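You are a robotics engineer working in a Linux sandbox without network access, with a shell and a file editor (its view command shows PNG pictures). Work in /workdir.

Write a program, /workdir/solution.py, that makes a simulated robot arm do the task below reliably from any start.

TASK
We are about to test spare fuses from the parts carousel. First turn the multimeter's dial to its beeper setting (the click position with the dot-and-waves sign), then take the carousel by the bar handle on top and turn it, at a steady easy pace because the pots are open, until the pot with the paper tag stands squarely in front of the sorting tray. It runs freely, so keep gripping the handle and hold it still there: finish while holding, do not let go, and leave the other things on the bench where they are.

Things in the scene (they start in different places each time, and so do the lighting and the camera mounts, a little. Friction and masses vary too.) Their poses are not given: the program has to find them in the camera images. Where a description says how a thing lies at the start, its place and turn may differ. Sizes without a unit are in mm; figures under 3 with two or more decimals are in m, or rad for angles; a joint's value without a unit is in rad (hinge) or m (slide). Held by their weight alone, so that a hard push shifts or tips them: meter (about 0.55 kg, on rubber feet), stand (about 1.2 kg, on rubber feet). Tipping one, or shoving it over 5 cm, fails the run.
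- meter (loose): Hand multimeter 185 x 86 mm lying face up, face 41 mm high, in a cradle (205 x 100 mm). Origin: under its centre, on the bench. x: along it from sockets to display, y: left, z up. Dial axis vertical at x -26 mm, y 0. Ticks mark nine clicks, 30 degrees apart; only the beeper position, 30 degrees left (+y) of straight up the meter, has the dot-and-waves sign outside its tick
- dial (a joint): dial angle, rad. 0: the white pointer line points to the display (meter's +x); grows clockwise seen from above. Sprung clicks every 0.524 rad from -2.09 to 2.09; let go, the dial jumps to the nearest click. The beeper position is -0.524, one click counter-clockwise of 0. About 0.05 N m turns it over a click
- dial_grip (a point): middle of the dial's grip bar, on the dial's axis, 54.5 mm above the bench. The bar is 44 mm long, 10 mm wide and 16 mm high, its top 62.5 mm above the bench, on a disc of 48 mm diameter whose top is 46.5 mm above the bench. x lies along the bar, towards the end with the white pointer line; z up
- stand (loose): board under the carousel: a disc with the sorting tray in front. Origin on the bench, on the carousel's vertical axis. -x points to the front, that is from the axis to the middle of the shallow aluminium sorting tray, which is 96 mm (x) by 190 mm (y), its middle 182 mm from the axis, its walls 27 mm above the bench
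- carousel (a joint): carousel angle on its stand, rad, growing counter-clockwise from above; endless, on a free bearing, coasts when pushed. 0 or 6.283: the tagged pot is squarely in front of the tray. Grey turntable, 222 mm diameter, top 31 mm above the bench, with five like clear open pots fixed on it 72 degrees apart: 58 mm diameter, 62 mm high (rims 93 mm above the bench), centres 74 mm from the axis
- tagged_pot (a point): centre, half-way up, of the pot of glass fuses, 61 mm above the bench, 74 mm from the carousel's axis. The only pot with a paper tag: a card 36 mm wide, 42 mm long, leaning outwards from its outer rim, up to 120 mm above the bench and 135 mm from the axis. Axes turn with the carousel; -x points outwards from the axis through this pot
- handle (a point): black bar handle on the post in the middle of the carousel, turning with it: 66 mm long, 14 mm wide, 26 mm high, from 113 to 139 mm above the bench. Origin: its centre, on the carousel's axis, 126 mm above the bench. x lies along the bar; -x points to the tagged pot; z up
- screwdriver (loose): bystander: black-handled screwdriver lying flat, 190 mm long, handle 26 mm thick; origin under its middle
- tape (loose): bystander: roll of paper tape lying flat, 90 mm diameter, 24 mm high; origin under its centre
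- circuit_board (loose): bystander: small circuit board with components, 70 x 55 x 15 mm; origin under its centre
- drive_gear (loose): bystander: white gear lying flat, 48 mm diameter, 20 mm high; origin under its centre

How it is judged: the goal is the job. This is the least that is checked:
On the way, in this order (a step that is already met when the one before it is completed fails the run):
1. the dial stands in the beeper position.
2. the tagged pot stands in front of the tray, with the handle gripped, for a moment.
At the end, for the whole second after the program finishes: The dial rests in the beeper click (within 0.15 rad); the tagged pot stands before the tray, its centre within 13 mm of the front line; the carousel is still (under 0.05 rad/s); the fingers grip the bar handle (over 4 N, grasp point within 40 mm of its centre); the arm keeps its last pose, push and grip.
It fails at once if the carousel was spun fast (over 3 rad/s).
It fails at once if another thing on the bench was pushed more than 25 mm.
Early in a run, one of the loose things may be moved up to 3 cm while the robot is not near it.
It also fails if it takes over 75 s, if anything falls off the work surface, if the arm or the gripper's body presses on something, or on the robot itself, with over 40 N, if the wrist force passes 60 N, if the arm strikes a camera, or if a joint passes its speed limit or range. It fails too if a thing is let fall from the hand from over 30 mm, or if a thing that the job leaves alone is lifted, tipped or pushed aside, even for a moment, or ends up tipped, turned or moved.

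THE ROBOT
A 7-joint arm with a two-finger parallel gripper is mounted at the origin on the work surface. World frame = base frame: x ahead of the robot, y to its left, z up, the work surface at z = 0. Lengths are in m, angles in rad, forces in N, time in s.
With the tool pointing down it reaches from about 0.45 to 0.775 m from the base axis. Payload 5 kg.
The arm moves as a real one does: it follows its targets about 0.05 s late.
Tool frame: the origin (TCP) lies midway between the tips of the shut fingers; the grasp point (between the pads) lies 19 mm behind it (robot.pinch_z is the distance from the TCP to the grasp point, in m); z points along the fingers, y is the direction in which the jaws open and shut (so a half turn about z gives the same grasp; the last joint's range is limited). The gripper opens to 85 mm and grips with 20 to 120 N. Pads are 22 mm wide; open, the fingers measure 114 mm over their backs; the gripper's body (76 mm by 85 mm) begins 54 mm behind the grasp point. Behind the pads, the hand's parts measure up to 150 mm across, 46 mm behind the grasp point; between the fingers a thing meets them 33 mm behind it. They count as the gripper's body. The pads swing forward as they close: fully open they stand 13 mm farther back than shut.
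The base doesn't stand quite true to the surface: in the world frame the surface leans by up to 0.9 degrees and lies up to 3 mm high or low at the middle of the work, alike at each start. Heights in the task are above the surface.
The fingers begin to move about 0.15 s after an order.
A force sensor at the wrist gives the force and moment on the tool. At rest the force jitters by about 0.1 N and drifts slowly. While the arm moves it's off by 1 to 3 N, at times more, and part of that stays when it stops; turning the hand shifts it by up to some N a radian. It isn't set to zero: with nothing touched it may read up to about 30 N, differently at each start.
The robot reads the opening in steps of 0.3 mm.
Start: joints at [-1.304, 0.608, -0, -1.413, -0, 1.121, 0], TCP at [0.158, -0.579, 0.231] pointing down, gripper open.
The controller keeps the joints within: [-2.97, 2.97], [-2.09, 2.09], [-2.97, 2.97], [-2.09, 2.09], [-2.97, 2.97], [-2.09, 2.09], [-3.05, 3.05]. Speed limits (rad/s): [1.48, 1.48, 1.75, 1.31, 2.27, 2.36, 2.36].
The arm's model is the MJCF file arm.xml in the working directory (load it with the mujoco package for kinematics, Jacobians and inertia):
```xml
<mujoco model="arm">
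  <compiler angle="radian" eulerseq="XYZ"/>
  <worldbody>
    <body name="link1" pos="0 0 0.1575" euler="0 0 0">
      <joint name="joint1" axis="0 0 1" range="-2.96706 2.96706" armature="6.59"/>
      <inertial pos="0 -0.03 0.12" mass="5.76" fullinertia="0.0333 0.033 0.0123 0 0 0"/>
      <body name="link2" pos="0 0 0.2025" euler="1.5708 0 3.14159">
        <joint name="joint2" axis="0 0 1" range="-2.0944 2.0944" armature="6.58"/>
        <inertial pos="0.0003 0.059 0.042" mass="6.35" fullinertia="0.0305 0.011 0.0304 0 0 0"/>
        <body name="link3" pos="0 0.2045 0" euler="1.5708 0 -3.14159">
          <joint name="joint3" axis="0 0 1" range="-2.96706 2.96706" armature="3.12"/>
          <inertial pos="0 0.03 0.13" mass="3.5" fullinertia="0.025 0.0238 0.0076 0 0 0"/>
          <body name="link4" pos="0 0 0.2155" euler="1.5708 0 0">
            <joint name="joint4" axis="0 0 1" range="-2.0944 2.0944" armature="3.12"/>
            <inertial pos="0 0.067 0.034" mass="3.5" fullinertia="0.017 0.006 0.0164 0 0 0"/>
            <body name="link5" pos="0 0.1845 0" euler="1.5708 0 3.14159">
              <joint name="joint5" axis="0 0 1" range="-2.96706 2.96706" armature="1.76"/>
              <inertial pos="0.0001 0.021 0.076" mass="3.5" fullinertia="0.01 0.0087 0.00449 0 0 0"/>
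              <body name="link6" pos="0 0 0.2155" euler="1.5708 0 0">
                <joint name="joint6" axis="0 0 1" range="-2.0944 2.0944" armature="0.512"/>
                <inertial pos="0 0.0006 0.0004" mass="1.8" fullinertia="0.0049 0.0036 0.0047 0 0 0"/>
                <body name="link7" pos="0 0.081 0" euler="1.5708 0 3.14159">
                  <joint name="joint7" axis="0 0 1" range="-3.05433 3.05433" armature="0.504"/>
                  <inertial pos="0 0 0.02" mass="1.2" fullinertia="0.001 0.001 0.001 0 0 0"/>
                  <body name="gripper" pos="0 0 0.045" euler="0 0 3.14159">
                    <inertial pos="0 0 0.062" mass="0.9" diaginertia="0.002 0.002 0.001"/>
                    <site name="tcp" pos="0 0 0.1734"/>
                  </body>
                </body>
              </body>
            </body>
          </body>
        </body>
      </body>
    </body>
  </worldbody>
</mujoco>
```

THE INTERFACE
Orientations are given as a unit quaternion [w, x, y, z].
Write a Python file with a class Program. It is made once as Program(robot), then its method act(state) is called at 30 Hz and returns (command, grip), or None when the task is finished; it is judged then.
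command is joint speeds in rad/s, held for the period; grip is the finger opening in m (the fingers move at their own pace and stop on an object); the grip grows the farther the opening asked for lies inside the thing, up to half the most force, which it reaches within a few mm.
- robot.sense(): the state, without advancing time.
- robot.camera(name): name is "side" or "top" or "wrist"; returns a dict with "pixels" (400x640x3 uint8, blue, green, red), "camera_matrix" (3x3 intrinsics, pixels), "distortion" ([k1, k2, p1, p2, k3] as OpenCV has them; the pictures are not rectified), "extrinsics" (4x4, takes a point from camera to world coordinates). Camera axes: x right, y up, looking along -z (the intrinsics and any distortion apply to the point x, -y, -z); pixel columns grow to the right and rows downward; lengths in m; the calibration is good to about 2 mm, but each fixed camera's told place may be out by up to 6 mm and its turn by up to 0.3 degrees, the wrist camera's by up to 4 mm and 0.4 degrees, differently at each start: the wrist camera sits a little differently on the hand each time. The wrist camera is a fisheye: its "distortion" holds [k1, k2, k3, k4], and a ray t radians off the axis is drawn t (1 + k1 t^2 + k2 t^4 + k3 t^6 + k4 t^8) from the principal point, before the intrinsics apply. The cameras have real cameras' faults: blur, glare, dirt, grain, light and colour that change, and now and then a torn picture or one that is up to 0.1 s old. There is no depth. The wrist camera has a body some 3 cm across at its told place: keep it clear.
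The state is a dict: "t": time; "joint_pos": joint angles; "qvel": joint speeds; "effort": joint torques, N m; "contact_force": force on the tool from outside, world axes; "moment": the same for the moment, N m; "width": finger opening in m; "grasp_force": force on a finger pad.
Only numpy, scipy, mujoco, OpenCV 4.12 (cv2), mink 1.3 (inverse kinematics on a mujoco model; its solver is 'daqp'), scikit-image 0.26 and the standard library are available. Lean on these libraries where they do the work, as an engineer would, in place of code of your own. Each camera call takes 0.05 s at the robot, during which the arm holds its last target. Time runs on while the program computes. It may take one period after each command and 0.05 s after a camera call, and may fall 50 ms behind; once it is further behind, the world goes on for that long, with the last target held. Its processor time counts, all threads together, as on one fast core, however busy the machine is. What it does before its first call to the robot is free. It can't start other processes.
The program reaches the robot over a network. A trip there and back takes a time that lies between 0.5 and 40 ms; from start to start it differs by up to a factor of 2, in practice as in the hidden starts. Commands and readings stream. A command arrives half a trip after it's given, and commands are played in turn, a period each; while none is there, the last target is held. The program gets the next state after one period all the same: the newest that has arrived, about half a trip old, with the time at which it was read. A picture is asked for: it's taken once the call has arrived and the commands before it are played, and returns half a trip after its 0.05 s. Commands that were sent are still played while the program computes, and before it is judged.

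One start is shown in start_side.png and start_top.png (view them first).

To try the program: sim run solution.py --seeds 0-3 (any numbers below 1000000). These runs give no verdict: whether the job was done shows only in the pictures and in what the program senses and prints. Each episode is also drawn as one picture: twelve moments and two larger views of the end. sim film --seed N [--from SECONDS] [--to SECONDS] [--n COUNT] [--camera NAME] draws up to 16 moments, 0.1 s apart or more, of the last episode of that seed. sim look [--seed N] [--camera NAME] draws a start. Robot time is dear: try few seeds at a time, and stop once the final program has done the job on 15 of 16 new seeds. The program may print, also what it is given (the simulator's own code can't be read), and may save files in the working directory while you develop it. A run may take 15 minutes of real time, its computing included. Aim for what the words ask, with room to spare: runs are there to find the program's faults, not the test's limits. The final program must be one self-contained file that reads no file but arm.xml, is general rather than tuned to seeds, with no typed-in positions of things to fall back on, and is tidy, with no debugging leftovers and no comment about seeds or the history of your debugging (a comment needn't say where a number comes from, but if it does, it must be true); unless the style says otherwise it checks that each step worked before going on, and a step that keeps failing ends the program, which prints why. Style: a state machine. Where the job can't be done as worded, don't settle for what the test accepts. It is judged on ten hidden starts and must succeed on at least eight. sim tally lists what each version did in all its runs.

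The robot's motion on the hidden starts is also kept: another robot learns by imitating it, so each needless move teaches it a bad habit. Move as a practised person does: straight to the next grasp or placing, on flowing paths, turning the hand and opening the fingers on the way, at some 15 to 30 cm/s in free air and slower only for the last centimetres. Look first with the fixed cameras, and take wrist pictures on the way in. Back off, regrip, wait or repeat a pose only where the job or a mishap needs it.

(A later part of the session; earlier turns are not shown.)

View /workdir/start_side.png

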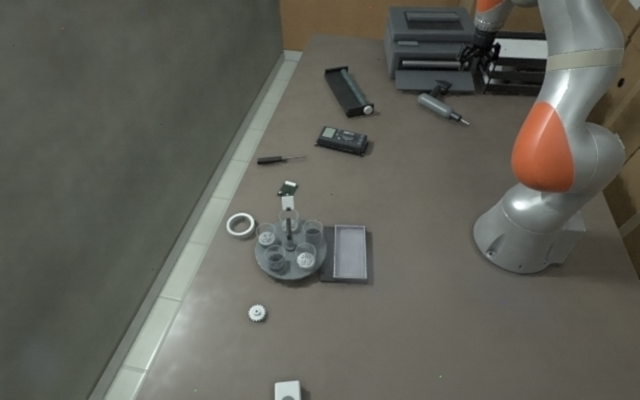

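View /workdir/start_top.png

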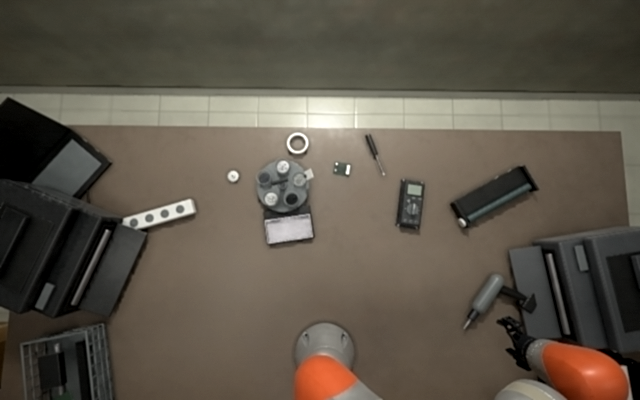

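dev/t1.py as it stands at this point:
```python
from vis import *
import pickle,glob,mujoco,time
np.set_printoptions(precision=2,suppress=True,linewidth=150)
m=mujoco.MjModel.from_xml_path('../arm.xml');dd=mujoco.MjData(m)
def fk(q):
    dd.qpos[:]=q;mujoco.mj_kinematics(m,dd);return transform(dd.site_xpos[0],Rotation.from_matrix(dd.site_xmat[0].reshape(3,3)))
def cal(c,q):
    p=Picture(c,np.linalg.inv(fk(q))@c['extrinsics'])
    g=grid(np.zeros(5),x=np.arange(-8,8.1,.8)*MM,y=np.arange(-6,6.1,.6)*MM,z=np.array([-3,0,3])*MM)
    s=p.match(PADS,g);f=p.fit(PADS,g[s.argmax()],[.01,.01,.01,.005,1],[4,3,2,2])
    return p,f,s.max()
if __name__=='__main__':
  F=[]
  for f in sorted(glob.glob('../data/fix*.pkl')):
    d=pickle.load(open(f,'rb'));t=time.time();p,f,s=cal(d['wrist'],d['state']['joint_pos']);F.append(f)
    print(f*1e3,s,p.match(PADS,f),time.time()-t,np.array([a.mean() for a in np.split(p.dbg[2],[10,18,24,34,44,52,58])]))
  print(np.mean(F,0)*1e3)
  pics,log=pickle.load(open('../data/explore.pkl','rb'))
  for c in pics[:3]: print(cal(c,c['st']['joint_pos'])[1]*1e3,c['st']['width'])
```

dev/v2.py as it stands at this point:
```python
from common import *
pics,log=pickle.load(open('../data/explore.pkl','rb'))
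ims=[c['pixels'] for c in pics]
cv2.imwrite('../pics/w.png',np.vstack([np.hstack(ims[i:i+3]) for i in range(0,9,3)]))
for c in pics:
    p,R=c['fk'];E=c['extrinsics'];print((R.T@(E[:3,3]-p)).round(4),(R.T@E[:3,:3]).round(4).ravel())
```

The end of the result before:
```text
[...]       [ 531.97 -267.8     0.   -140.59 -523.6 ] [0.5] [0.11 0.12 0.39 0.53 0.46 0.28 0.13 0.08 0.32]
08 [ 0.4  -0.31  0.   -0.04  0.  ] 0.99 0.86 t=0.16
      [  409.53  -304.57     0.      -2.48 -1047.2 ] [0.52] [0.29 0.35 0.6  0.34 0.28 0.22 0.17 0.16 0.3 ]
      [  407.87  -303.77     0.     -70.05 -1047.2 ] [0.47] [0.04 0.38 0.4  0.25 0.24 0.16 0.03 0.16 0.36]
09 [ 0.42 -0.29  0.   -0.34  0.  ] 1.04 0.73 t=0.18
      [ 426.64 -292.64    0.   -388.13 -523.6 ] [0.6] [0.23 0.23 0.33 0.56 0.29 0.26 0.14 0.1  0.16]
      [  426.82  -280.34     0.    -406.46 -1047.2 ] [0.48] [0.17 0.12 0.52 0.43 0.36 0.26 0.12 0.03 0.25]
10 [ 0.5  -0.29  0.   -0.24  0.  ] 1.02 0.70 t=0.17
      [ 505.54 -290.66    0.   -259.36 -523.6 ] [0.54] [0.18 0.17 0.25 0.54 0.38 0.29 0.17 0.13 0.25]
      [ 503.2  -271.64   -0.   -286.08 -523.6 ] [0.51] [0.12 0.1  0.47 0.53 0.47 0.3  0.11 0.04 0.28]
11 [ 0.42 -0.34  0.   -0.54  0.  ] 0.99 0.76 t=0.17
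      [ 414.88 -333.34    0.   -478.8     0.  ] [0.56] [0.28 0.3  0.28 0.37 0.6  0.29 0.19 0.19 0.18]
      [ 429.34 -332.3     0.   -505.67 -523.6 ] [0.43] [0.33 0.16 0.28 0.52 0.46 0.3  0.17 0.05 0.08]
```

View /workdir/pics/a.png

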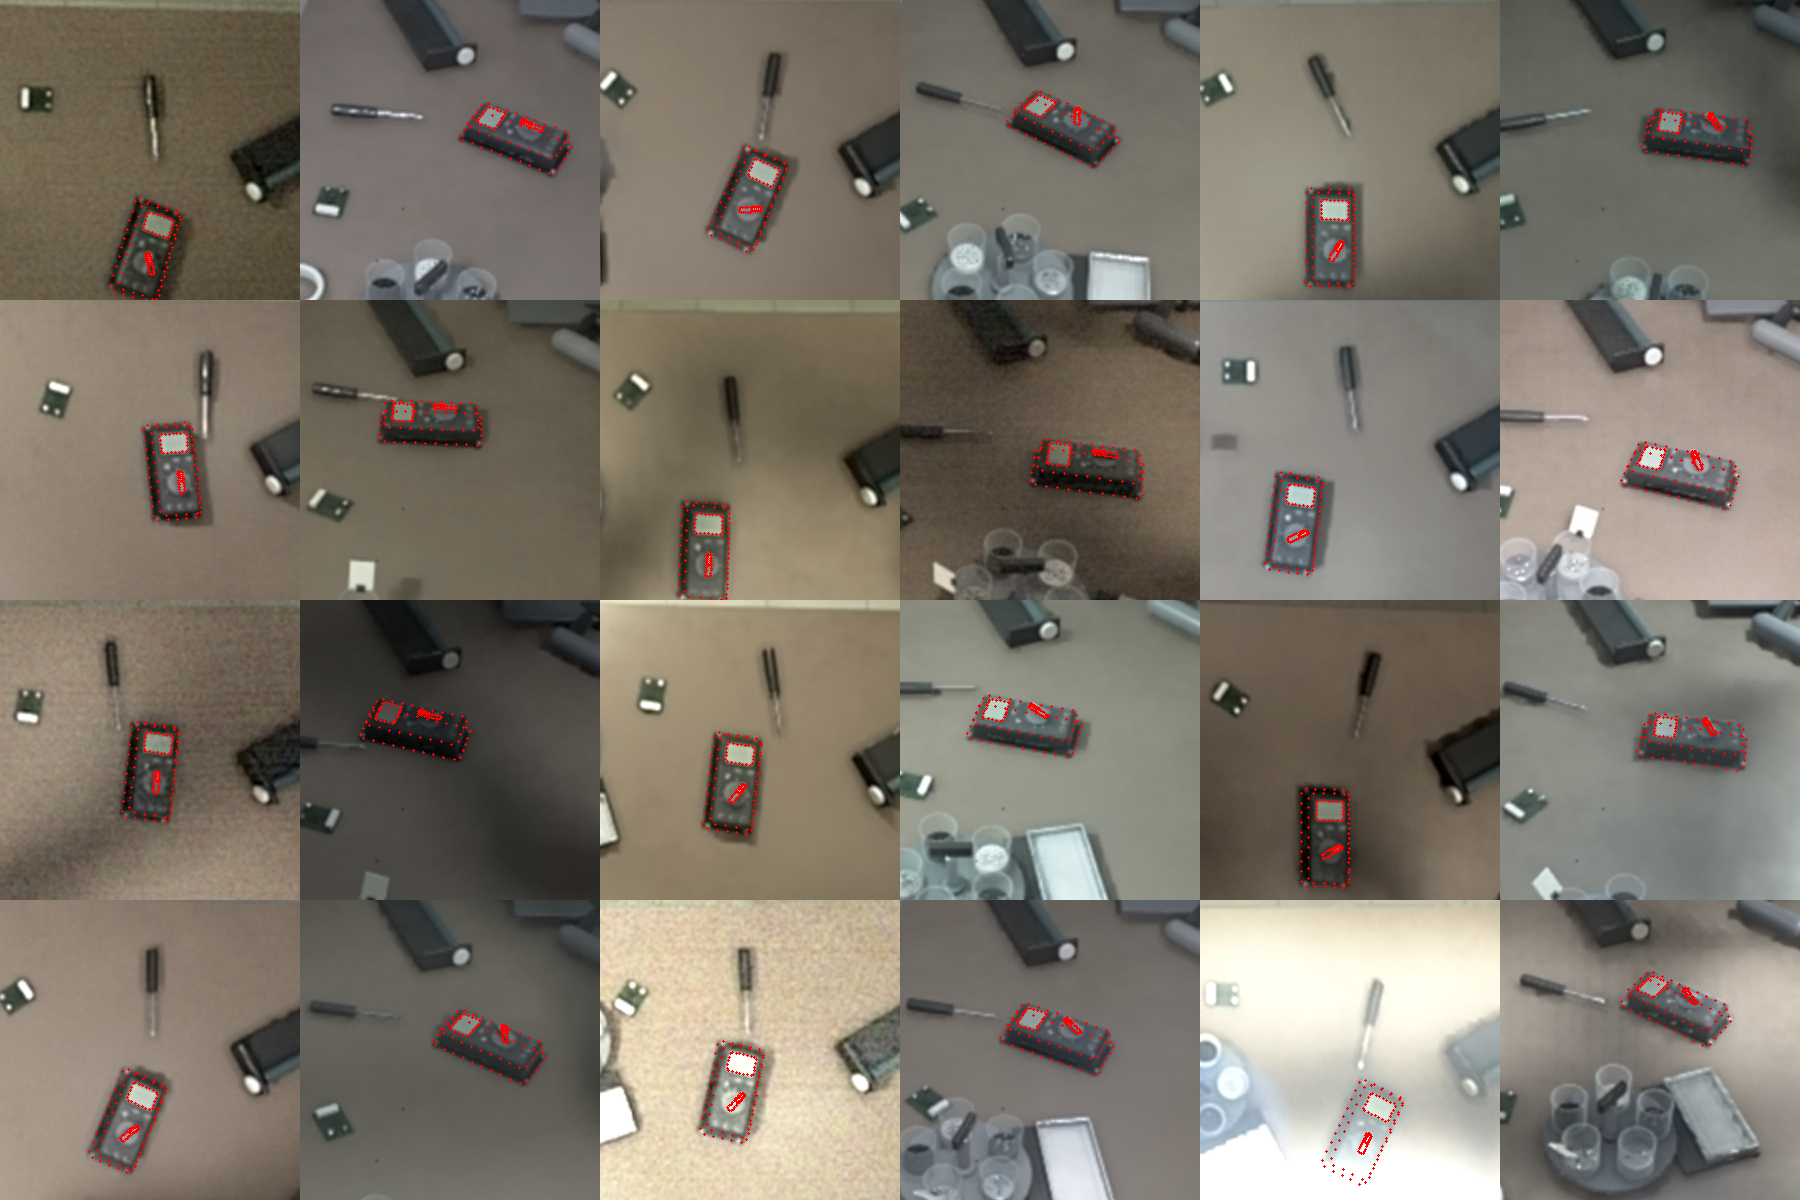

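```bash
cd /workdir/dev; cat > t6.py <<'E'
from t1 import *
xs=np.arange(.33,.78,.004);ys=np.arange(-.55,.55,.004)
D=[pickle.load(open(fn,'rb')) for fn in sorted(glob.glob('../data/fix*.pkl'))]
D5=box(63, 103, -28, 28, 42, BRIGHT, 5)
base=lambda s:box(-76.5, 128.5, -50, 50, 6, DARK, s);face=lambda s:box(-66.5, 118.5, -43, 43, 37, DARK, s)
disc=circle(0,0,46,23,BRIGHT,12);dots=[circle(-50, y, 42, 6.2, BRIGHT, 4) for y in (-22, 0, 22)]+[box(44.5, 53, y - 6.4, y + 6.4, 42, BRIGHT, 9) for y in (0, -26)]
for nm,M in dict(a=[D5,base(25),face(25)],b=[D5,base(25),face(25),disc],c=[D5,base(25),face(25),disc,*dots],d=[DISPLAY,base(25),face(25),disc,*dots]).items():
  M=Model(M);out=[]
  for d in D:
        ps=[Picture(d[n],np.linalg.inv(BENCH)@d[n]['extrinsics']) for n in ['top','side']]
        poses=grid(np.zeros(5),yaw=np.arange(-np.pi,np.pi,.1))
        S=[sweep(p,M,poses,xs,ys) for p in ps]
        tot=sum(np.array([cv2.dilate(s,np.ones((5,5))) for s in s_]) for s_ in S)/2
        k,j,i=np.unravel_index(tot.argmax(),tot.shape);b=tot.max();tot[:,max(j-10,0):j+10,max(i-10,0):i+10]=0
        out.append((b,tot.max()))
  print(nm,len(M.shade));print(np.array(out).T)
import mink
c=mink.Configuration(m);task=mink.FrameTask('tcp','site',1,1);post=mink.PostureTask(m,cost=[0,0,.05,0,0,0,0])
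for r in (.48,.56,.68):
  c.update(np.array([0,.6,0,-1.4,0,1.1,0]))
  for sw in (0,.2,.4,.6):
    post.set_target(np.array([0,0,sw,0,0,0,0]));task.set_target(mink.SE3.from_matrix(transform([r,0,.116],Rotation.from_euler('x',np.pi))))
    for i in range(50):c.integrate_inplace(mink.solve_ik(c,[task,post],.03,'daqp',1e-6),.03)
    print(r,c.q)
E
python t6.py
```

```text
a 82
[[0.6  0.58 0.58 0.55 0.69 0.59 0.61 0.61 0.57 0.6  0.59 0.57]
 [0.46 0.46 0.44 0.48 0.49 0.46 0.47 0.48 0.5  0.48 0.43 0.46]]
b 94
[[0.6  0.6  0.6  0.56 0.65 0.6  0.6  0.61 0.56 0.61 0.6  0.54]
 [0.42 0.42 0.42 0.45 0.45 0.41 0.44 0.44 0.44 0.45 0.39 0.41]]
c 114
[[0.54 0.57 0.57 0.53 0.6  0.56 0.59 0.58 0.53 0.57 0.56 0.5 ]
 [0.35 0.34 0.35 0.37 0.36 0.34 0.36 0.37 0.36 0.36 0.34 0.33]]
d 100
[[0.5  0.53 0.53 0.49 0.56 0.52 0.56 0.54 0.49 0.53 0.51 0.45]
 [0.31 0.3  0.32 0.34 0.35 0.31 0.33 0.34 0.32 0.32 0.3  0.3 ]]
0.48 [-0.    0.55  0.   -1.88 -0.    0.71  0.  ]
0.48 [-0.16  0.56  0.2  -1.88 -0.16  0.72  0.13]
0.48 [-0.31  0.58  0.4  -1.88 -0.32  0.74  0.27]
0.48 [-0.46  0.63  0.6  -1.88 -0.49  0.78  0.4 ]
0.56 [ 0.    0.68 -0.   -1.63 -0.    0.83  0.  ]
0.56 [-0.14  0.69  0.2  -1.63 -0.17  0.84  0.13]
0.56 [-0.28  0.72  0.4  -1.63 -0.35  0.86  0.26]
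0.56 [-0.41  0.77  0.6  -1.63 -0.52  0.91  0.38]
0.68 [ 0.    0.92  0.   -1.18 -0.    1.05  0.  ]
0.68 [-0.11  0.93  0.2  -1.18 -0.18  1.06  0.1 ]
0.68 [-0.21  0.95  0.4  -1.18 -0.37  1.08  0.21]
0.68 [-0.31  1.    0.6  -1.18 -0.55  1.12  0.3 ]
```

```bash
cd /workdir; cat > solution.py <<'E'
"""Set the multimeter's dial to the beeper, then turn the tagged pot to the tray and hold it.

Both jobs are "grip a bar from above and turn it about its axis", so one state machine runs twice:

    SURVEY -> APPROACH -> SIGHT -> DESCEND -> GRIP -> TURN -> RELEASE (dial) or HOLD (carousel)

A failed check leads to BACK_OFF and another try; a step that keeps failing ends the program.
Things are found by matching models of their edges to the pictures.

A thing's pose is (x, y, z, yaw, joint) in the bench frame: the foot of its turning axis, the
heading of its body, and the angle of its rotor (dial, carousel) on the body, counter-clockwise.
The hand's pose is (x, y, z, yaw), pointing straight at the bench.
"""
from collections import Counter
from dataclasses import dataclass
from enum import Enum, auto

import cv2
import mink
import mujoco
import numpy as np
from scipy.spatial.transform import Rotation

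cv2.setNumThreads(1)

DT = 1 / 30
MM = 1e-3
X, Y, Z, YAW, JOINT = range(5)

TRAVEL_SPEED = 0.28     # m/s
RISE_SPEED = 0.20
DESCENT_SPEED = 0.14
SWING_RATE = 1.3        # rad/s, turning the empty hand
RAMP = 0.6              # s, to gather or lose speed
TRAVEL_HEIGHT = 0.13    # above the grasp
CONFIRM_HEIGHT = 0.065  # above the grasp: from here the fingers can still stop above the bar
OPENING = 0.042
SQUEEZE = 0.004         # how far inside the bar the ordered opening lies
BUMP_FORCE = 15.0       # N
JAM_FORCE = 25.0
MAX_TRIES = 3


def wrap(angle, period=2 * np.pi):
    return (angle + period / 2) % period - period / 2


def transform(position, rotation):
    matrix = np.eye(4)
    matrix[:3, :3], matrix[:3, 3] = rotation.as_matrix(), position
    return matrix


# The work surface in the base frame, measured by touching it with the fingertips.
BENCH = transform([0, 0, 1.1 * MM], Rotation.from_euler("xy", [-0.0069, -0.00085]))


# ------------------------------------------------------------------------------ edge models
# An edge sample is a row (point, tangent, shade); the sizes in this section are in mm.
# The shade tells how the edge's left side, the inside of an outline, compares with its right.

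BRIGHT, DARK, EITHER = 1, -1, 0


def line(start, end, shade, count):
    start, end = np.array(start, float), np.array(end, float)
    points = start + np.outer((np.arange(count) + 0.5) / count, end - start)
    tangent = (end - start) / np.linalg.norm(end - start)
    return np.c_[points * MM, np.tile([*tangent, shade], (count, 1))]


def outline(corners, shade, spacing):
    sides = zip(corners, np.roll(corners, -1, axis=0))
    return np.vstack([line(a, b, shade, round(np.linalg.norm(b - a) / spacing)) for a, b in sides])


def box(x0, x1, y0, y1, z, shade, spacing):
    return outline([(x0, y0, z), (x1, y0, z), (x1, y1, z), (x0, y1, z)], shade, spacing)


def circle(x, y, z, radius, shade, count):
    angle = np.linspace(0, 2 * np.pi, count, endpoint=False)
    cos, sin, one = np.cos(angle), np.sin(angle), np.ones(count)
    points = np.c_[x + radius * cos, y + radius * sin, z * one]
    return np.c_[points * MM, -sin, cos, 0 * one, shade * one]


def turned(edges, angle):
    turn = Rotation.from_euler("z", angle)
    return np.c_[turn.apply(edges[:, :3]), turn.apply(edges[:, 3:6]), edges[:, 6]]


class Model:
    """Edge samples on a body and on the rotor that turns on it."""

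    def __init__(self, body=(), rotor=()):
        edges = np.vstack([*body, *rotor])
        self.points, self.tangents, self.shade = edges[:, :3], edges[:, 3:6], edges[:, 6]
        self.on_rotor = np.arange(len(edges)) >= sum(map(len, body))

    def place(self, poses):
        """Points and tangents for one pose or an array of poses."""
        poses = poses[..., None, :]
        angle = poses[..., YAW] + poses[..., JOINT] * self.on_rotor
        cos, sin = np.cos(angle), np.sin(angle)

        def turn(vectors):
            x, y, z = vectors.T
            return np.stack(np.broadcast_arrays(cos * x - sin * y, sin * x + cos * y, z), -1)

        return turn(self.points) + poses[..., :3], turn(self.tangents)


def pad_edges(side):
    """Outline of a fully open finger pad as the wrist camera sees it, in the tool frame."""
    inner, outer, front, back, tip = side * 43, side * 50.4, 9, -11, -13
    shade = side * BRIGHT
    return np.vstack([line((back + 2, inner, tip), (front - 2, inner, tip), shade, 10),
                      line((front, inner + 2 * side, tip), (front, outer - side, tip), shade, 8),
                      line((front, outer, tip - 1), (front, outer, tip - 8), shade, 6),
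                      line((back, inner, tip - 22), (back, inner, tip - 3), shade, 10)])


PADS = Model([pad_edges(1), pad_edges(-1)])

CLICK = np.pi / 6
DISPLAY = box(63, 103, -28, 28, 42, BRIGHT, 5)
CRADLE = box(-76.5, 128.5, -50, 50, 6, DARK, 25)
CASE = box(-66.5, 118.5, -43, 43, 42, DARK, 25)
DIAL_DISC = circle(0, 0, 46, 23, BRIGHT, 12)
BUTTONS = [box(45.5, 52, y - 6.4, y + 6.4, 42, BRIGHT, 6) for y in (0, -26)]
SOCKETS = [circle(-50, y, 42, 6.2, BRIGHT, 6) for y in (-22, 0, 22)]
TICKS = [turned(box(26.4, 31.3, -0.8, 0.8, 41, BRIGHT, 2), k * CLICK) for k in range(-4, 5)]
DIAL_BAR = box(-22, 22, -4.6, 4.6, 61, EITHER, 5)
POINTER = box(1.2, 21.5, -1.3, 1.3, 62.5, BRIGHT, 2)

POTS = np.arange(5) * 2 * np.pi / 5
TRAY = box(-230, -134, -95, 95, 27, BRIGHT, 14)
TURNTABLE = circle(0, 0, 31, 111, EITHER, 40)
RIMS = [turned(circle(-74, 0, 93, radius, shade, 20), angle)
        for angle in POTS for radius, shade in ((29.2, BRIGHT), (26.8, DARK))]
CONTENTS = [turned(circle(-74, 0, 47, 25.5, shade, 12), angle)
            for angle, shade in zip(POTS, (BRIGHT, BRIGHT, DARK, BRIGHT, DARK))]
HANDLE = box(-33, 33, -8, 8, 130, DARK, 6)
TAG = outline([(-130, -18, 120), (-102, -18, 93), (-102, 18, 93), (-130, 18, 120)], BRIGHT, 6)
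TAG_CLIP = box(-104, -97, -6.5, 6.5, 97, DARK, 4)


@dataclass(frozen=True, eq=False)
class Job:
    """A bar to be gripped from above and turned until its joint stands at the goal."""
    name: str
    shape: Model          # bold edges of the body, to find it
    marks: Model          # edges that tell the rotor's angle
    detail: Model         # fine edges, for the wrist camera
    least_detail: float   # the match of the detail below which a wrist picture is not believed
    angles: np.ndarray    # where the rotor can rest
    goal: float
    endless: bool
    grasp_height: float   # of the fingertips
    bar_width: float
    turn_rate: float


DIAL = Job("dial",
           shape=Model([DISPLAY, CRADLE, CASE, DIAL_DISC, *BUTTONS, *SOCKETS]),
           marks=Model(rotor=[DIAL_BAR, POINTER]),
           detail=Model([DISPLAY, *BUTTONS, *SOCKETS, *TICKS], [POINTER]), least_detail=0.55,
           angles=np.arange(-4, 5) * CLICK, goal=CLICK, endless=False,
           grasp_height=0.0505, bar_width=0.010, turn_rate=1.1)
CAROUSEL = Job("carousel",
               shape=Model([TRAY, TURNTABLE]),
               marks=Model(rotor=[*CONTENTS, HANDLE, TAG, TAG_CLIP]),
               detail=Model([TRAY, TURNTABLE], RIMS), least_detail=0.35,
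               angles=np.linspace(-np.pi, np.pi, 144, endpoint=False), goal=0.0, endless=True,
               grasp_height=0.117, bar_width=0.014, turn_rate=0.8)


# ----------------------------------------------------------------------------------- vision

def grid(pose, x=0, y=0, z=0, yaw=0, joint=0):
    """The pose plus every combination of the given offsets."""
    return pose + np.stack(np.meshgrid(x, y, z, yaw, joint), -1).reshape(-1, 5)


def span(reach, step):
    return step * np.arange(-round(reach / step), round(reach / step) + 1)


def sample(image, pixels, border=cv2.BORDER_CONSTANT):
    return cv2.remap(image, pixels.astype(np.float32), None, cv2.INTER_LINEAR, borderMode=border)


def gradients(grey, window):
    """The gradient, and the gradient scaled by the local contrast to at most unit length."""
    gx, gy = (cv2.Sobel(grey, -1, dx, 1 - dx, scale=1 / 8) for dx in (1, 0))
    size = cv2.magnitude(gx, gy)
    scale = cv2.magnitude(size, cv2.blur(size, (window, window)) + 0.3)
    return cv2.merge([gx, gy]), cv2.merge([gx / scale, gy / scale])


class Picture:
    """A camera picture, with the camera's pose in the frame in which models are placed."""

    def __init__(self, shot, pose):
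        self.pose, self.matrix, self.distortion = pose, shot["camera_matrix"], shot["distortion"]
        grey = cv2.cvtColor(shot["pixels"].astype(np.float32), cv2.COLOR_BGR2GRAY)
        self.grey = cv2.GaussianBlur(grey, (0, 0), 0.7)
        self.gradient, self.edges = gradients(self.grey, 31)
        self.visible = np.ones_like(self.grey)

    def project(self, points):
        local = np.einsum("...i,ij", points - self.pose[:3, 3], self.pose[:3, :3], optimize=True)
        ray = local[..., :2] / local[..., 2:] * [-1, 1]
        r2 = ray[..., 0] ** 2 + ray[..., 1] ** 2 + 1e-12
        if len(self.distortion) == 4:
            angle = np.arctan(np.sqrt(r2))
            scale = angle / np.sqrt(r2) * np.polyval([*self.distortion[::-1], 1], angle ** 2)
        else:
            scale = np.polyval([*self.distortion[[4, 1, 0]], 1], r2)
        return ray * scale[..., None] * self.matrix.diagonal()[:2] + self.matrix[:2, 2]

    def hide(self, corners):
        """Ignore what lies behind the convex solid with these corners."""
        hull = cv2.convexHull(self.project(corners).astype(np.int32))
        for image in (self.visible, self.gradient, self.edges):
            cv2.fillConvexPoly(image, hull, 0)

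    def draw(self, model, poses):
        """Pixels of the model's samples, and unit normals to the edges' left."""
        points, tangents = model.place(poses)
        pixels = self.project(points)
        left = (self.project(points + MM * tangents) - pixels)[..., ::-1] * [1, -1]
        return pixels, left / np.linalg.norm(left, axis=-1, keepdims=True)

    def match(self, model, poses):
        """How well the visible part of the model lies on edges, up to 1, for each pose."""
        pixels, normals = self.draw(model, np.atleast_2d(poses))
        response = (sample(self.edges, pixels) * normals).sum(-1)
        response = np.where(model.shade, response * model.shade, np.abs(response))
        seen = np.maximum(sample(self.visible, pixels).sum(-1), len(model.shade) / 2)
        return response.sum(-1) / seen

    def best(self, model, poses):
        return poses[self.match(model, poses).argmax()]

    def sweep(self, model, poses, xs, ys):
        """The match of each pose moved to every point of a grid: an array (pose, y, x)."""
        step = xs[1] - xs[0]
        points, tangents = model.place(poses * [0, 0, 0, 1, 1])
        cells = np.rint(points[..., :2] / step).astype(int)
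        low, high = cells.min((0, 1)), cells.max((0, 1))
        x = xs[0] + step * np.arange(low[X], high[X] + len(xs))
        y = ys[0] + step * np.arange(low[Y], high[Y] + len(ys))
        heights, levels = np.unique(model.points[:, Z], return_inverse=True)
        plans = []
        for z in heights:
            pixels = self.project(np.stack(np.meshgrid(x, y, z), -1)[:, :, 0])
            plan = cv2.GaussianBlur(sample(self.grey, pixels, cv2.BORDER_REPLICATE), (0, 0), 0.6)
            plans.append(cv2.split(gradients(plan, 21)[1] * sample(self.visible, pixels)[..., None]))
        scores = np.zeros((len(poses), len(ys), len(xs)), np.float32)
        for score, at, along in zip(scores, (cells - low).tolist(), tangents.tolist()):
            for (i, j), (tx, ty, _), level, shade in zip(at, along, levels, model.shade):
                gx, gy = (g[j:j + len(ys), i:i + len(xs)] for g in plans[level])
                response = cv2.addWeighted(gx, -ty, gy, tx, 0)
                cv2.scaleAdd(response if shade else np.abs(response), shade or 1, score, score)
        return scores / len(model.shade)

    def nearest_edges(self, model, pixels, normals, radius):
        """Each sample's distance along its normal to a fitting edge, and the trust in it."""
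        offsets, normals = span(radius + 0.5, 0.5), normals[:, None]
        scan = pixels[:, None] + offsets[:, None] * normals
        response = (sample(self.gradient, scan) * normals).sum(-1)
        shade = model.shade[:, None]
        response = np.where(shade, response * shade, np.abs(response))
        before, here, after = response[:, :-2], response[:, 1:-1], response[:, 2:]
        peaks = np.where((here > before) & (here >= after), here, 0)
        at = np.arange(len(pixels)), (peaks * np.exp(-(offsets[1:-1] / radius) ** 2)).argmax(1)
        bend = np.minimum(before[at] - 2 * here[at] + after[at], -1e-6)
        miss = offsets[1:-1][at[1]] + 0.25 * np.clip((before[at] - after[at]) / bend, -1, 1)
        strength = (sample(self.edges, scan) * normals).sum(-1)[:, 1:-1][at]
        return miss, strength ** 2 * (peaks[at] > 0)

    def fit(self, model, start, spread, radii):
        """Pull the model on to the edges; spread is how far each coordinate may be out."""
        pose, prior = start, 1 / np.square(spread)
        for radius in radii:
            pixels, normals = self.draw(model, pose)
            miss, trust = self.nearest_edges(model, pixels, normals, radius)
            nudged = self.project(model.place(pose + 1e-4 * np.eye(5))[0])
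            jacobian = ((nudged - pixels) * normals).sum(-1).T / 1e-4
            step = np.zeros(5)
            for _ in range(5):
                weight = trust / (1 + ((miss - jacobian @ step) / (0.3 * radius)) ** 2)
                step = np.linalg.solve(jacobian.T * weight @ jacobian + np.diag(prior),
                                       jacobian.T @ (weight * miss) + prior * (start - pose))
            pose = pose + step
        return pose


def sweep_peak(scores, poses, xs, ys):
    k, j, i = np.unravel_index(scores.argmax(), scores.shape)
    return np.r_[xs[i], ys[j], poses[k, Z:]]


def rotor_match(picture, job, pose):
    """The match of the rotor's marks at each angle at which it can rest."""
    return picture.match(job.marks, grid(pose * [1, 1, 1, 1, 0], joint=job.angles))


class Eyes:
    """Finds the things with the fixed cameras and measures them with the wrist camera."""

    def __init__(self, robot, hand):
        self.robot, self.hand = robot, hand
        self.told_mount = None  # the wrist camera in the tool frame, as the robot tells it
        self.mount = None       # the same, as the pads in its picture show it

    def calibrate(self, joints):
        """Correct the wrist camera's mount from the open pads. The arm must stand still."""
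        shot = self.robot.camera("wrist")
        self.told_mount = np.linalg.inv(self.hand.tool_frame(joints)) @ shot["extrinsics"]
        picture = Picture(shot, self.told_mount)
        shift = picture.best(PADS, grid(np.zeros(5), x=span(8 * MM, 0.8 * MM),
                                        y=span(6 * MM, 0.6 * MM), z=span(3 * MM, 3 * MM)))
        shift = picture.fit(PADS, shift, [0.01, 0.01, 0.01, 0.003, 1], [4, 3, 2, 2])
        if picture.match(PADS, shift)[0] > 0.65:
            error = transform(shift[:3], Rotation.from_euler("z", shift[YAW]))
            self.mount = np.linalg.inv(error) @ self.told_mount

    def fixed_picture(self, name):
        shot = self.robot.camera(name)
        return Picture(shot, np.linalg.inv(BENCH) @ shot["extrinsics"])

    def wrist_picture(self, width):
        shot = self.robot.camera("wrist")
        tool = np.linalg.inv(BENCH) @ shot["extrinsics"] @ np.linalg.inv(self.told_mount)
        picture = Picture(shot, tool @ self.mount)
        finger = np.array([(x, y, z) for x in (-13, 13)
                           for y, z in ((-2, 1), (15, 1), (-2, -70), (65, -70))]) * MM
        for side in (1, -1):
            corners = (finger + [0, width / 2, 0]) * [1, side, 1]
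            picture.hide(corners @ tool[:3, :3].T + tool[:3, 3])
        return picture

    def survey(self, job):
        """The thing's pose from the fixed cameras, searched in all of the arm's reach, or None."""
        pictures = [self.fixed_picture(name) for name in ("top", "side")]
        xs, ys = np.arange(0.30, 0.78, 4 * MM), np.arange(-0.55, 0.55, 4 * MM)
        poses = grid(np.zeros(5), yaw=span(np.pi, 0.1))
        slack = np.ones((5, 5), np.uint8)  # the two cameras' errors differ
        scores = sum(np.array([cv2.dilate(s, slack) for s in p.sweep(job.shape, poses, xs, ys)])
                     for p in pictures)
        near = grid(sweep_peak(scores, poses, xs, ys),
                    x=span(15 * MM, 3 * MM), y=span(15 * MM, 3 * MM), yaw=span(0.05, 0.05))
        fits = [p.fit(job.shape, p.best(job.shape, near), [0.01, 0.01, 1e-5, 0.1, 1], [2, 1.5])
                for p in pictures]
        matches = np.array([p.match(job.shape, fit)[0] for p, fit in zip(pictures, fits)])
        if matches.max() < 0.4:
            return None
        pose = np.average(fits, axis=0, weights=matches ** 4)
        marks = sum(rotor_match(p, job, fit) for p, fit in zip(pictures, fits))
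        pose[JOINT] = job.angles[marks.argmax()]
        return pose

    def measure(self, job, guess, width, search=False):
        """The thing's pose from a wrist picture, or None. Yields to spread the work over periods."""
        picture = self.wrist_picture(width)
        pose = guess * [1, 1, 0, 1, 1]
        if search:
            xs, ys = pose[X] + span(0.054, 3 * MM), pose[Y] + span(0.054, 3 * MM)
            poses = grid(pose, yaw=span(0.3, 0.06))
            pose = sweep_peak(picture.sweep(job.shape, poses, xs, ys), poses, xs, ys)
            yield
        # The height is left free because an old picture was taken from higher up.
        spread = [0.01, 0.01, 0.01, 0.02, 0.1]
        pose = picture.fit(job.shape, pose, spread, [10, 7, 4])
        pose[JOINT] = job.angles[rotor_match(picture, job, pose).argmax()]
        yield
        pose = picture.best(job.detail, grid(pose, x=span(2 * MM, MM), y=span(2 * MM, MM),
                                             z=span(3 * MM, 3 * MM)))
        pose = picture.fit(job.detail, pose, spread, [3, 3, 2, 2])
        believed = (picture.match(job.detail, pose)[0] > job.least_detail
                    and picture.match(job.marks, pose)[0] > 0.3)
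        return pose if believed else None


# ----------------------------------------------------------------------------------- motion

class Move:
    """A smooth displacement of the hand. Moves that overlap in time add up."""

    BRAKE_TIME = 0.25

    def __init__(self, delta, cruise_time, ramp, delay):
        self.delta, self.ramp = delta, ramp
        self.duration = max(cruise_time, ramp) + ramp
        self.time, self.pace, self.paused = -delay, 1.0, False

    @property
    def time_left(self):
        return max(self.duration - self.time, 0.0)

    @property
    def remainder(self):
        def run_up(t):
            u = np.clip(t / self.ramp, 0, 1)
            return self.ramp * (u - np.sin(np.pi * u) / np.pi) / 2 + max(t - self.ramp, 0)

        braking = self.duration - self.ramp
        return self.delta * (1 - (run_up(self.time) - run_up(self.time - braking)) / braking)

    def advance(self):
        self.pace = np.clip(self.pace + (-DT if self.paused else DT) / self.BRAKE_TIME, 0, 1)
        self.time += DT * self.pace


class Hand:
    """Adds up the moves under way and turns the result into joint speeds."""

    SPEED_LIMITS = np.array([1.48, 1.48, 1.75, 1.31, 2.27, 2.36, 2.36])
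    EASY_TWIST = 2.6  # beyond it the elbow swings out to keep the last joint in its range
    MOST_TWIST = 3.3

    def __init__(self):
        self.model = mujoco.MjModel.from_xml_path("arm.xml")
        self.target = mink.Configuration(self.model)
        self.reach = mink.FrameTask("tcp", "site", position_cost=1, orientation_cost=1)
        self.elbow = mink.PostureTask(self.model, cost=[0, 0, 0.05, 0, 0, 0, 0])
        self.limits = [mink.ConfigurationLimit(self.model, min_distance_from_limits=0.03)]
        self.moves, self.goal, self.opening = [], None, 0.085
        self.lean = None

    def start(self, joints):
        self.target.update(joints)
        tool = np.linalg.inv(BENCH) @ self.tool_frame(joints)
        self.goal = np.r_[tool[:3, 3], np.arctan2(tool[1, 0], tool[0, 0])]
        self.lean = (Rotation.from_matrix(tool[:3, :3]) * self.down(self.goal[YAW]).inv()).as_rotvec()

    def tool_frame(self, joints):
        arm = mink.Configuration(self.model, joints)
        return arm.get_transform_frame_to_world("tcp", "site").as_matrix()

    @staticmethod
    def down(yaw):
        return Rotation.from_euler("xz", [np.pi, yaw])

    @staticmethod
    def twist(place, yaw):
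        """The last joint's angle for this place and yaw, were the elbow upright."""
        return np.arctan2(place[Y], place[X]) - yaw

    @property
    def pose(self):
        return self.goal - sum(move.remainder for move in self.moves)

    def move(self, speed=TRAVEL_SPEED, rate=SWING_RATE, ramp=RAMP, delay=0.0, **goal):
        """Start a move that changes the given ones of x, y, z and yaw."""
        new = np.array([goal.get(axis, old) for axis, old in zip(("x", "y", "z", "yaw"), self.goal)])
        delta, self.goal = new - self.goal, new
        cruise_time = max(np.linalg.norm(delta[:3]) / speed, abs(delta[YAW]) / rate)
        self.moves.append(Move(delta, cruise_time, ramp, delay))
        return self.moves[-1]

    def stop(self):
        self.goal, self.moves = self.pose, []

    def step(self):
        """Joint speeds for the next period."""
        for move in self.moves:
            move.advance()
        self.moves = [move for move in self.moves if move.time_left > 0]
        pose = self.pose
        self.lean *= 0.9
        turn = Rotation.from_rotvec(self.lean) * self.down(pose[YAW])
        self.reach.set_target(mink.SE3.from_matrix(BENCH @ transform(pose[:3], turn)))
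        twist = self.twist(pose, pose[YAW])
        swing = -1.4 * np.sign(twist) * max(abs(twist) - self.EASY_TWIST, 0) ** 2
        self.elbow.set_target(np.array([0, 0, swing, 0, 0, 0, 0]))
        before = self.target.q
        for _ in range(2):
            speeds = mink.solve_ik(self.target, [self.reach, self.elbow], DT, "daqp", 1e-6,
                                   limits=self.limits)
            self.target.integrate_inplace(speeds, DT)
        speeds = (self.target.q - before) / DT
        speeds /= max(1, np.max(np.abs(speeds) / (0.85 * self.SPEED_LIMITS)))
        self.target.update(before + speeds * DT)
        return speeds


def turns_to_goal(job, pose):
    """The turns that bring the rotor to its goal, the shortest first."""
    turn = wrap(job.goal - pose[JOINT])
    return [turn, turn - np.copysign(2 * np.pi, turn)] if job.endless else [job.goal - pose[JOINT]]


def plan_grasp(job, pose, yaw_now, most_twist):
    """The hand's yaw on the bar and the turn to follow: the least turning the wrist allows."""
    yaws = yaw_now + wrap(pose[YAW] + pose[JOINT] - yaw_now, np.pi) + np.pi * np.arange(-2, 3)
    plans = [(yaw, turn) for yaw in yaws for turn in turns_to_goal(job, pose)
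             if max(abs(Hand.twist(pose, yaw)), abs(Hand.twist(pose, yaw + turn))) <= most_twist]
    return min(plans, key=lambda plan: abs(plan[0] - yaw_now) + 3 * abs(plan[1]))


# ---------------------------------------------------------------------------- state machine

class State(Enum):
    CALIBRATE = auto()
    SURVEY = auto()
    APPROACH = auto()
    SIGHT = auto()
    DESCEND = auto()
    GRIP = auto()
    TURN = auto()
    RELEASE = auto()
    HOLD = auto()
    BACK_OFF = auto()
    DONE = auto()
    FAILED = auto()


class Program:
    """Each state is a generator method: it yields once a period and returns the next state."""

    def __init__(self, robot):
        self.hand = Hand()
        self.eyes = Eyes(robot, self.hand)
        self.job = DIAL
        self.poses = {DIAL: None, CAROUSEL: None}
        self.descent = None
        self.turn_ahead = 0.0
        self.failures = Counter()
        self.state = State.CALIBRATE
        self.sensed = None
        self.machine = self.run()

    def act(self, state):
        self.sensed = state
        if next(self.machine, False) is False:
            return None
        return self.hand.step(), self.hand.opening

    def run(self):
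        self.hand.start(self.sensed["joint_pos"])
        while self.state not in (State.DONE, State.FAILED):
            self.state = yield from getattr(self, self.state.name.lower())()

    # States

    def calibrate(self):
        self.eyes.calibrate(self.sensed["joint_pos"])
        if self.eyes.mount is None:
            yield
            return self.retry(State.CALIBRATE, "the wrist camera does not show the finger pads")
        return State.SURVEY

    def survey(self):
        self.poses[self.job] = self.eyes.survey(self.job)
        yield
        if self.poses[self.job] is None:
            return self.retry(State.SURVEY, "the fixed cameras do not show it")
        return State.APPROACH

    def approach(self):
        """Travel to above the bar, turning the hand on the way, and curve into the descent."""
        hand, job, pose = self.hand, self.job, self.poses[self.job]
        hand.opening = OPENING
        yaw, self.turn_ahead = plan_grasp(job, pose, hand.goal[YAW], np.pi + 0.01)
        height = job.grasp_height + TRAVEL_HEIGHT
        climb = height - hand.goal[Z]
        if climb > 0.01:
            hand.move(z=height, speed=RISE_SPEED, ramp=0.4)
            travel = hand.move(x=pose[X], y=pose[Y], yaw=yaw, delay=0.25)
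        else:
            travel = hand.move(x=pose[X], y=pose[Y], z=height, yaw=yaw)
        yield from self.until(lambda: travel.time_left < 0.65)
        self.descent = hand.move(z=job.grasp_height, speed=DESCENT_SPEED)
        yield from self.until(lambda: travel.time_left < 0.17)
        return State.SIGHT

    def sight(self):
        """Aim by wrist pictures until two agree. The descent pauses only while the aim is in doubt."""
        hand, job, last = self.hand, self.job, None
        for _ in range(6):
            pose = yield from self.eyes.measure(job, self.poses[job], self.sensed["width"],
                                                search=last is None)
            if pose is None:
                self.descent.paused, last = True, None
                continue
            self.poses[job] = pose
            yaw, self.turn_ahead = plan_grasp(job, pose, hand.goal[YAW], Hand.MOST_TWIST)
            shift, swing = np.linalg.norm(pose[:2] - hand.goal[:2]), abs(yaw - hand.goal[YAW])
            aim = hand.move(x=pose[X], y=pose[Y], yaw=yaw, speed=0.12, ramp=0.2)
            if last is not None and shift < 5 * MM and swing < 0.1:
                self.descent.paused = False
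                return State.DESCEND
            self.descent.paused = last is not None or aim.duration > 0.7
            last = pose
            yield from self.until(lambda: aim.time_left < 0.15 and (
                self.descent.paused or hand.pose[Z] < job.grasp_height + CONFIRM_HEIGHT))
        self.poses[job] = None
        return self.retry(State.BACK_OFF, "the wrist camera does not show it clearly")

    def descend(self):
        """Finish the descent; it ends early by the time the fingers take to answer."""
        if not (yield from self.guarded(lambda: self.descent.time_left < 0.2, BUMP_FORCE)):
            return self.retry(State.BACK_OFF, "the fingers bumped into something")
        return State.GRIP

    def grip(self):
        self.hand.opening = self.job.bar_width - SQUEEZE
        yield from self.until(lambda: not self.hand.moves)
        if self.poses[CAROUSEL] is None:  # the arm stands still while the fingers close
            self.poses[CAROUSEL] = self.eyes.survey(CAROUSEL)
        if not (yield from self.until(self.gripping, timeout=1.5)):
            return self.retry(State.BACK_OFF, "the fingers did not close on the bar")
        return State.TURN

    def turn(self):
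        turn = self.hand.move(yaw=self.hand.goal[YAW] + self.turn_ahead, rate=self.job.turn_rate,
                              ramp=RAMP if self.job.endless else 0.35)
        if not (yield from self.guarded(lambda: turn.time_left == 0, JAM_FORCE)):
            return self.retry(State.BACK_OFF, "it jammed while turning")
        self.poses[self.job][JOINT] = self.job.goal
        return State.RELEASE if self.job is DIAL else State.HOLD

    def release(self):
        """Let go of the dial and see that it rests in the beeper click."""
        if not (yield from self.let_go()):
            return self.retry(State.RELEASE, "the fingers did not open")
        if not (yield from self.at_goal(0.15)):
            return self.retry(State.BACK_OFF, "it is not seen in the beeper click")
        self.job = CAROUSEL
        return State.BACK_OFF if self.poses[CAROUSEL] is None else State.APPROACH

    def hold(self):
        """Keep the grip and see that the tagged pot stands before the tray."""
        yield from self.until(lambda: np.abs(self.sensed["qvel"]).max() < 0.01, timeout=0.5)
        if (yield from self.at_goal(0.08)) and self.gripping():
            print("Done: the dial is on the beeper and the tagged pot is held before the tray.")
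            return State.DONE
        return self.retry(State.BACK_OFF, "the tagged pot is not seen held before the tray")

    def back_off(self):
        self.hand.stop()
        yield from self.let_go()
        rise = self.hand.move(z=self.job.grasp_height + TRAVEL_HEIGHT, speed=RISE_SPEED, ramp=0.4)
        yield from self.until(lambda: rise.time_left == 0)
        return State.SURVEY if self.poses[self.job] is None else State.APPROACH

    # Helpers

    def retry(self, state, why):
        key = self.job, self.state
        self.failures[key] += 1
        if self.failures[key] >= MAX_TRIES:
            print(f"Giving up on the {self.job.name}: {why}.")
            return State.FAILED
        print(f"Trying the {self.job.name} again: {why}.")
        return state

    @staticmethod
    def until(condition, timeout=15.0):
        for _ in range(round(timeout / DT)):
            if condition():
                return True
            yield
        return False

    def guarded(self, finished, limit):
        """Let the moves run until finished; stop them if the force changes by more than the limit."""
        start = self.sensed["contact_force"]
        while not finished():
            if np.linalg.norm(self.sensed["contact_force"] - start) > limit:
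                self.hand.stop()
                return False
            yield
        return True

    def gripping(self):
        return (self.sensed["grasp_force"] > 8
                and abs(self.sensed["width"] - self.job.bar_width) < 3 * MM)

    def let_go(self):
        self.hand.opening = OPENING
        return (yield from self.until(lambda: self.sensed["width"] > 0.028, timeout=1.5))

    def at_goal(self, tolerance):
        """Whether a wrist picture shows the rotor at its goal."""
        job = self.job
        for _ in range(MAX_TRIES):
            pose = yield from self.eyes.measure(job, self.poses[job], self.sensed["width"])
            if pose is not None and abs(wrap(pose[JOINT] - job.goal)) < tolerance:
                return True
        return False
E
cat > dev/hook.py <<'E'


# ---- development wrapper: records pictures, estimates and states
import pickle, time, os
_Base = Program
class _Spy:
    def __init__(s, r, rec): s.r, s.rec = r, rec
    def camera(s, n):
        c = s.r.camera(n); s.rec['pics'].append(dict(c, name=n, t=s.rec['t'], state=s.rec['state'], width=s.rec['w'])); return c
class Program(_Base):
    def __init__(s, robot):
        s.rec = dict(pics=[], log=[], ev=[], t=0, state='', w=0)
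        super().__init__(_Spy(robot, s.rec))
        np.set_printoptions(precision=1, suppress=True, linewidth=160)
        e = s.eyes; m0, s0 = e.measure, e.survey
        def measure(job, guess, width, search=False):
            i = len(s.rec['pics']); p = yield from m0(job, guess, width, search)
            s.rec['ev'].append(('m', i, job.name, guess.copy(), width, search, None if p is None else p.copy()))
            print('%.2f %s measure' % (s.rec['t'], s.state.name), None if p is None else p * 1e3); return p
        def survey(job):
            i = len(s.rec['pics']); p = s0(job); s.rec['ev'].append(('s', i, job.name, None if p is None else p.copy()))
            print('%.2f survey' % s.rec['t'], job.name, None if p is None else p * 1e3); return p
        e.measure, e.survey = measure, survey
    def act(s, st):
        s.rec.update(t=st['t'], state=s.state.name, w=st['width']); t = time.process_time()
        out = super().act(st)
        s.rec['log'].append(dict(st, state=s.state.name, job=s.job.name, pose=s.hand.pose, q=s.hand.target.q, cpu=time.process_time() - t))
        if out is None:
            L = s.rec['log']; print(' '.join('%s@%.2f' % (b['state'], b['t']) for a, b in zip(L, L[1:]) if a['state'] != b['state']))
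            s.rec['mount'] = s.eyes.told_mount, s.eyes.mount
            name = '%d' % (abs(L[0]['contact_force']).sum() * 1e4); print('rec', name)
            pickle.dump(s.rec, open('/workdir/data/run_%s.pkl' % name, 'wb'))
        return out
E
cat > dev/go.sh <<'E'
cd /workdir; cat solution.py dev/hook.py > dev/traced.py; sim run dev/traced.py --seeds $1
E
cat > dev/t7.py <<'E'
import sys,os,pickle,glob,time;os.chdir('/workdir');sys.path.insert(0,'.')
from solution import *
np.set_printoptions(precision=1,suppress=True,linewidth=150)
class R:
    def camera(s,n): return s.d[n]
r=R();h=Hand();e=Eyes(r,h)
def drive(g):
    T=[]
    while True:
        t=time.time()
        try: next(g)
        except StopIteration as x: return x.value,np.array(T+[time.time()-t])*1e3
        T.append(time.time()-t)
for f in sorted(glob.glob('data/fix*.pkl'))[::-1]:
    r.d=pickle.load(open(f,'rb'));t=time.time();e.calibrate(r.d['state']['joint_pos']);a=e.survey(DIAL);t1=time.time();b=e.survey(CAROUSEL);print((e.mount-e.told_mount)[:3,3]*1e3,a*1e3,b*1e3,round(t1-t,2),round(time.time()-t1,2))
pics,log=pickle.load(open('data/explore.pkl','rb'))
for c in pics[1:]:
    r.d={'wrist':c};j,g=(DIAL,a) if c['name'][0]=='m' else (CAROUSEL,b)
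    p,T=drive(e.measure(j,g+[.02,-.02,0,.1,0],c['st']['width'],True));print(c['name'],None if p is None else p*1e3,T)
h.start(r.d['wrist']['st']['joint_pos']);t=time.time();print(h.step()*1e3,time.time()-t)
E
python dev/t7.py
```

```text
[ 3.2 -2.1 -1.1] [ 418.5 -333.     0.  -485.5    0. ] [  542.6     6.5     0.    454.1 -2574.4] 0.31 0.21
[-0.1 -2.4  1.1] [ 504.7 -280.6    0.  -294.  -523.6] [  643.6    76.6     0.    301.6 -2094.4] 0.29 0.23
[ 2.3  1.9 -1.7] [ 426.6 -287.7    0.  -401.6 -523.6] [  610.8   254.6     0.    -71.1 -1090.8] 0.29 0.22
[0.9 0.4 0.9] [  408.6  -306.7     0.      2.8 -1047.2] [ 539.1  199.3    0.  -393.9 3054.3] 0.3 0.23
[-0.   0.6  1.1] [ 532.2 -271.8    0.  -136.  -523.6] [ 625.1  124.6    0.   303.8 3010.7] 0.3 0.22
[-0.1 -1.9  3.2] [ 554.2 -339.4    0.  -141.8    0. ] [ 602.5  243.3    0.   -42.9 1439.9] 0.28 0.22
[-2.8 -1.8 -2. ] [  426.4  -210.1     0.   -178.7 -1047.2] [ 634.5  118.9    0.  -497.7 1745.3] 0.28 0.21
[-0.7 -0.5 -3.2] [ 385.7 -219.4    0.   -60.6    0. ] [  514.    105.5    -0.   -375.3 -2574.4] 0.27 0.21
[-0.4 -0.7  1.8] [ 536.  -367.8    0.    81.7    0. ] [ 599.3  233.1    0.   235.8 1396.3] 0.28 0.22
[1.5 2.1 0.7] [ 398.7 -282.6    0.   -67.  -523.6] [  479.1   183.2     0.   -131.5 -1483.5] 0.28 0.22
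[ 2.3 -1.6  1.1] [  490.6  -316.1     0.   -464.7 -1047.2] [  568.1    89.1     0.     45.1 -1178.1] 0.29 0.25
[ 2.9 -1.5 -0.3] [ 390.6 -319.8   -0.  -380.2    0. ] [  528.2   132.6     0.   -482.8 -1658.1] 0.3 0.22
m20 [ 383.5 -325.5   -1.2 -360.3    7.4] [10.8  3.1  4.4]
m13 [ 383.7 -325.2   -0.8 -360.1    8.2] [9.4 3.2 4.5]
m09 [ 383.7 -325.    -0.5 -359.7    8.3] [9.  2.9 4.3]
m13b [ 383.6 -324.4   -0.9 -360.4   -0.3] [9.7 3.  4.5]
c28 [  535.6   137.3    -0.7  -483.  -1651.6] [8.  4.6 6.5]
c20 [  536.3   137.8    -0.9  -485.4 -1648. ] [8.2 5.  7.1]
c20b None [8.4 5.1 7.1]
shut [  535.6   137.4    -1.1  -481.9 -1651.5] [8.4 4.8 6.4]
[ 11.5   1.5  -0.    2.4 -23.4   3.3  22.3] 0.0007116794586181641
```

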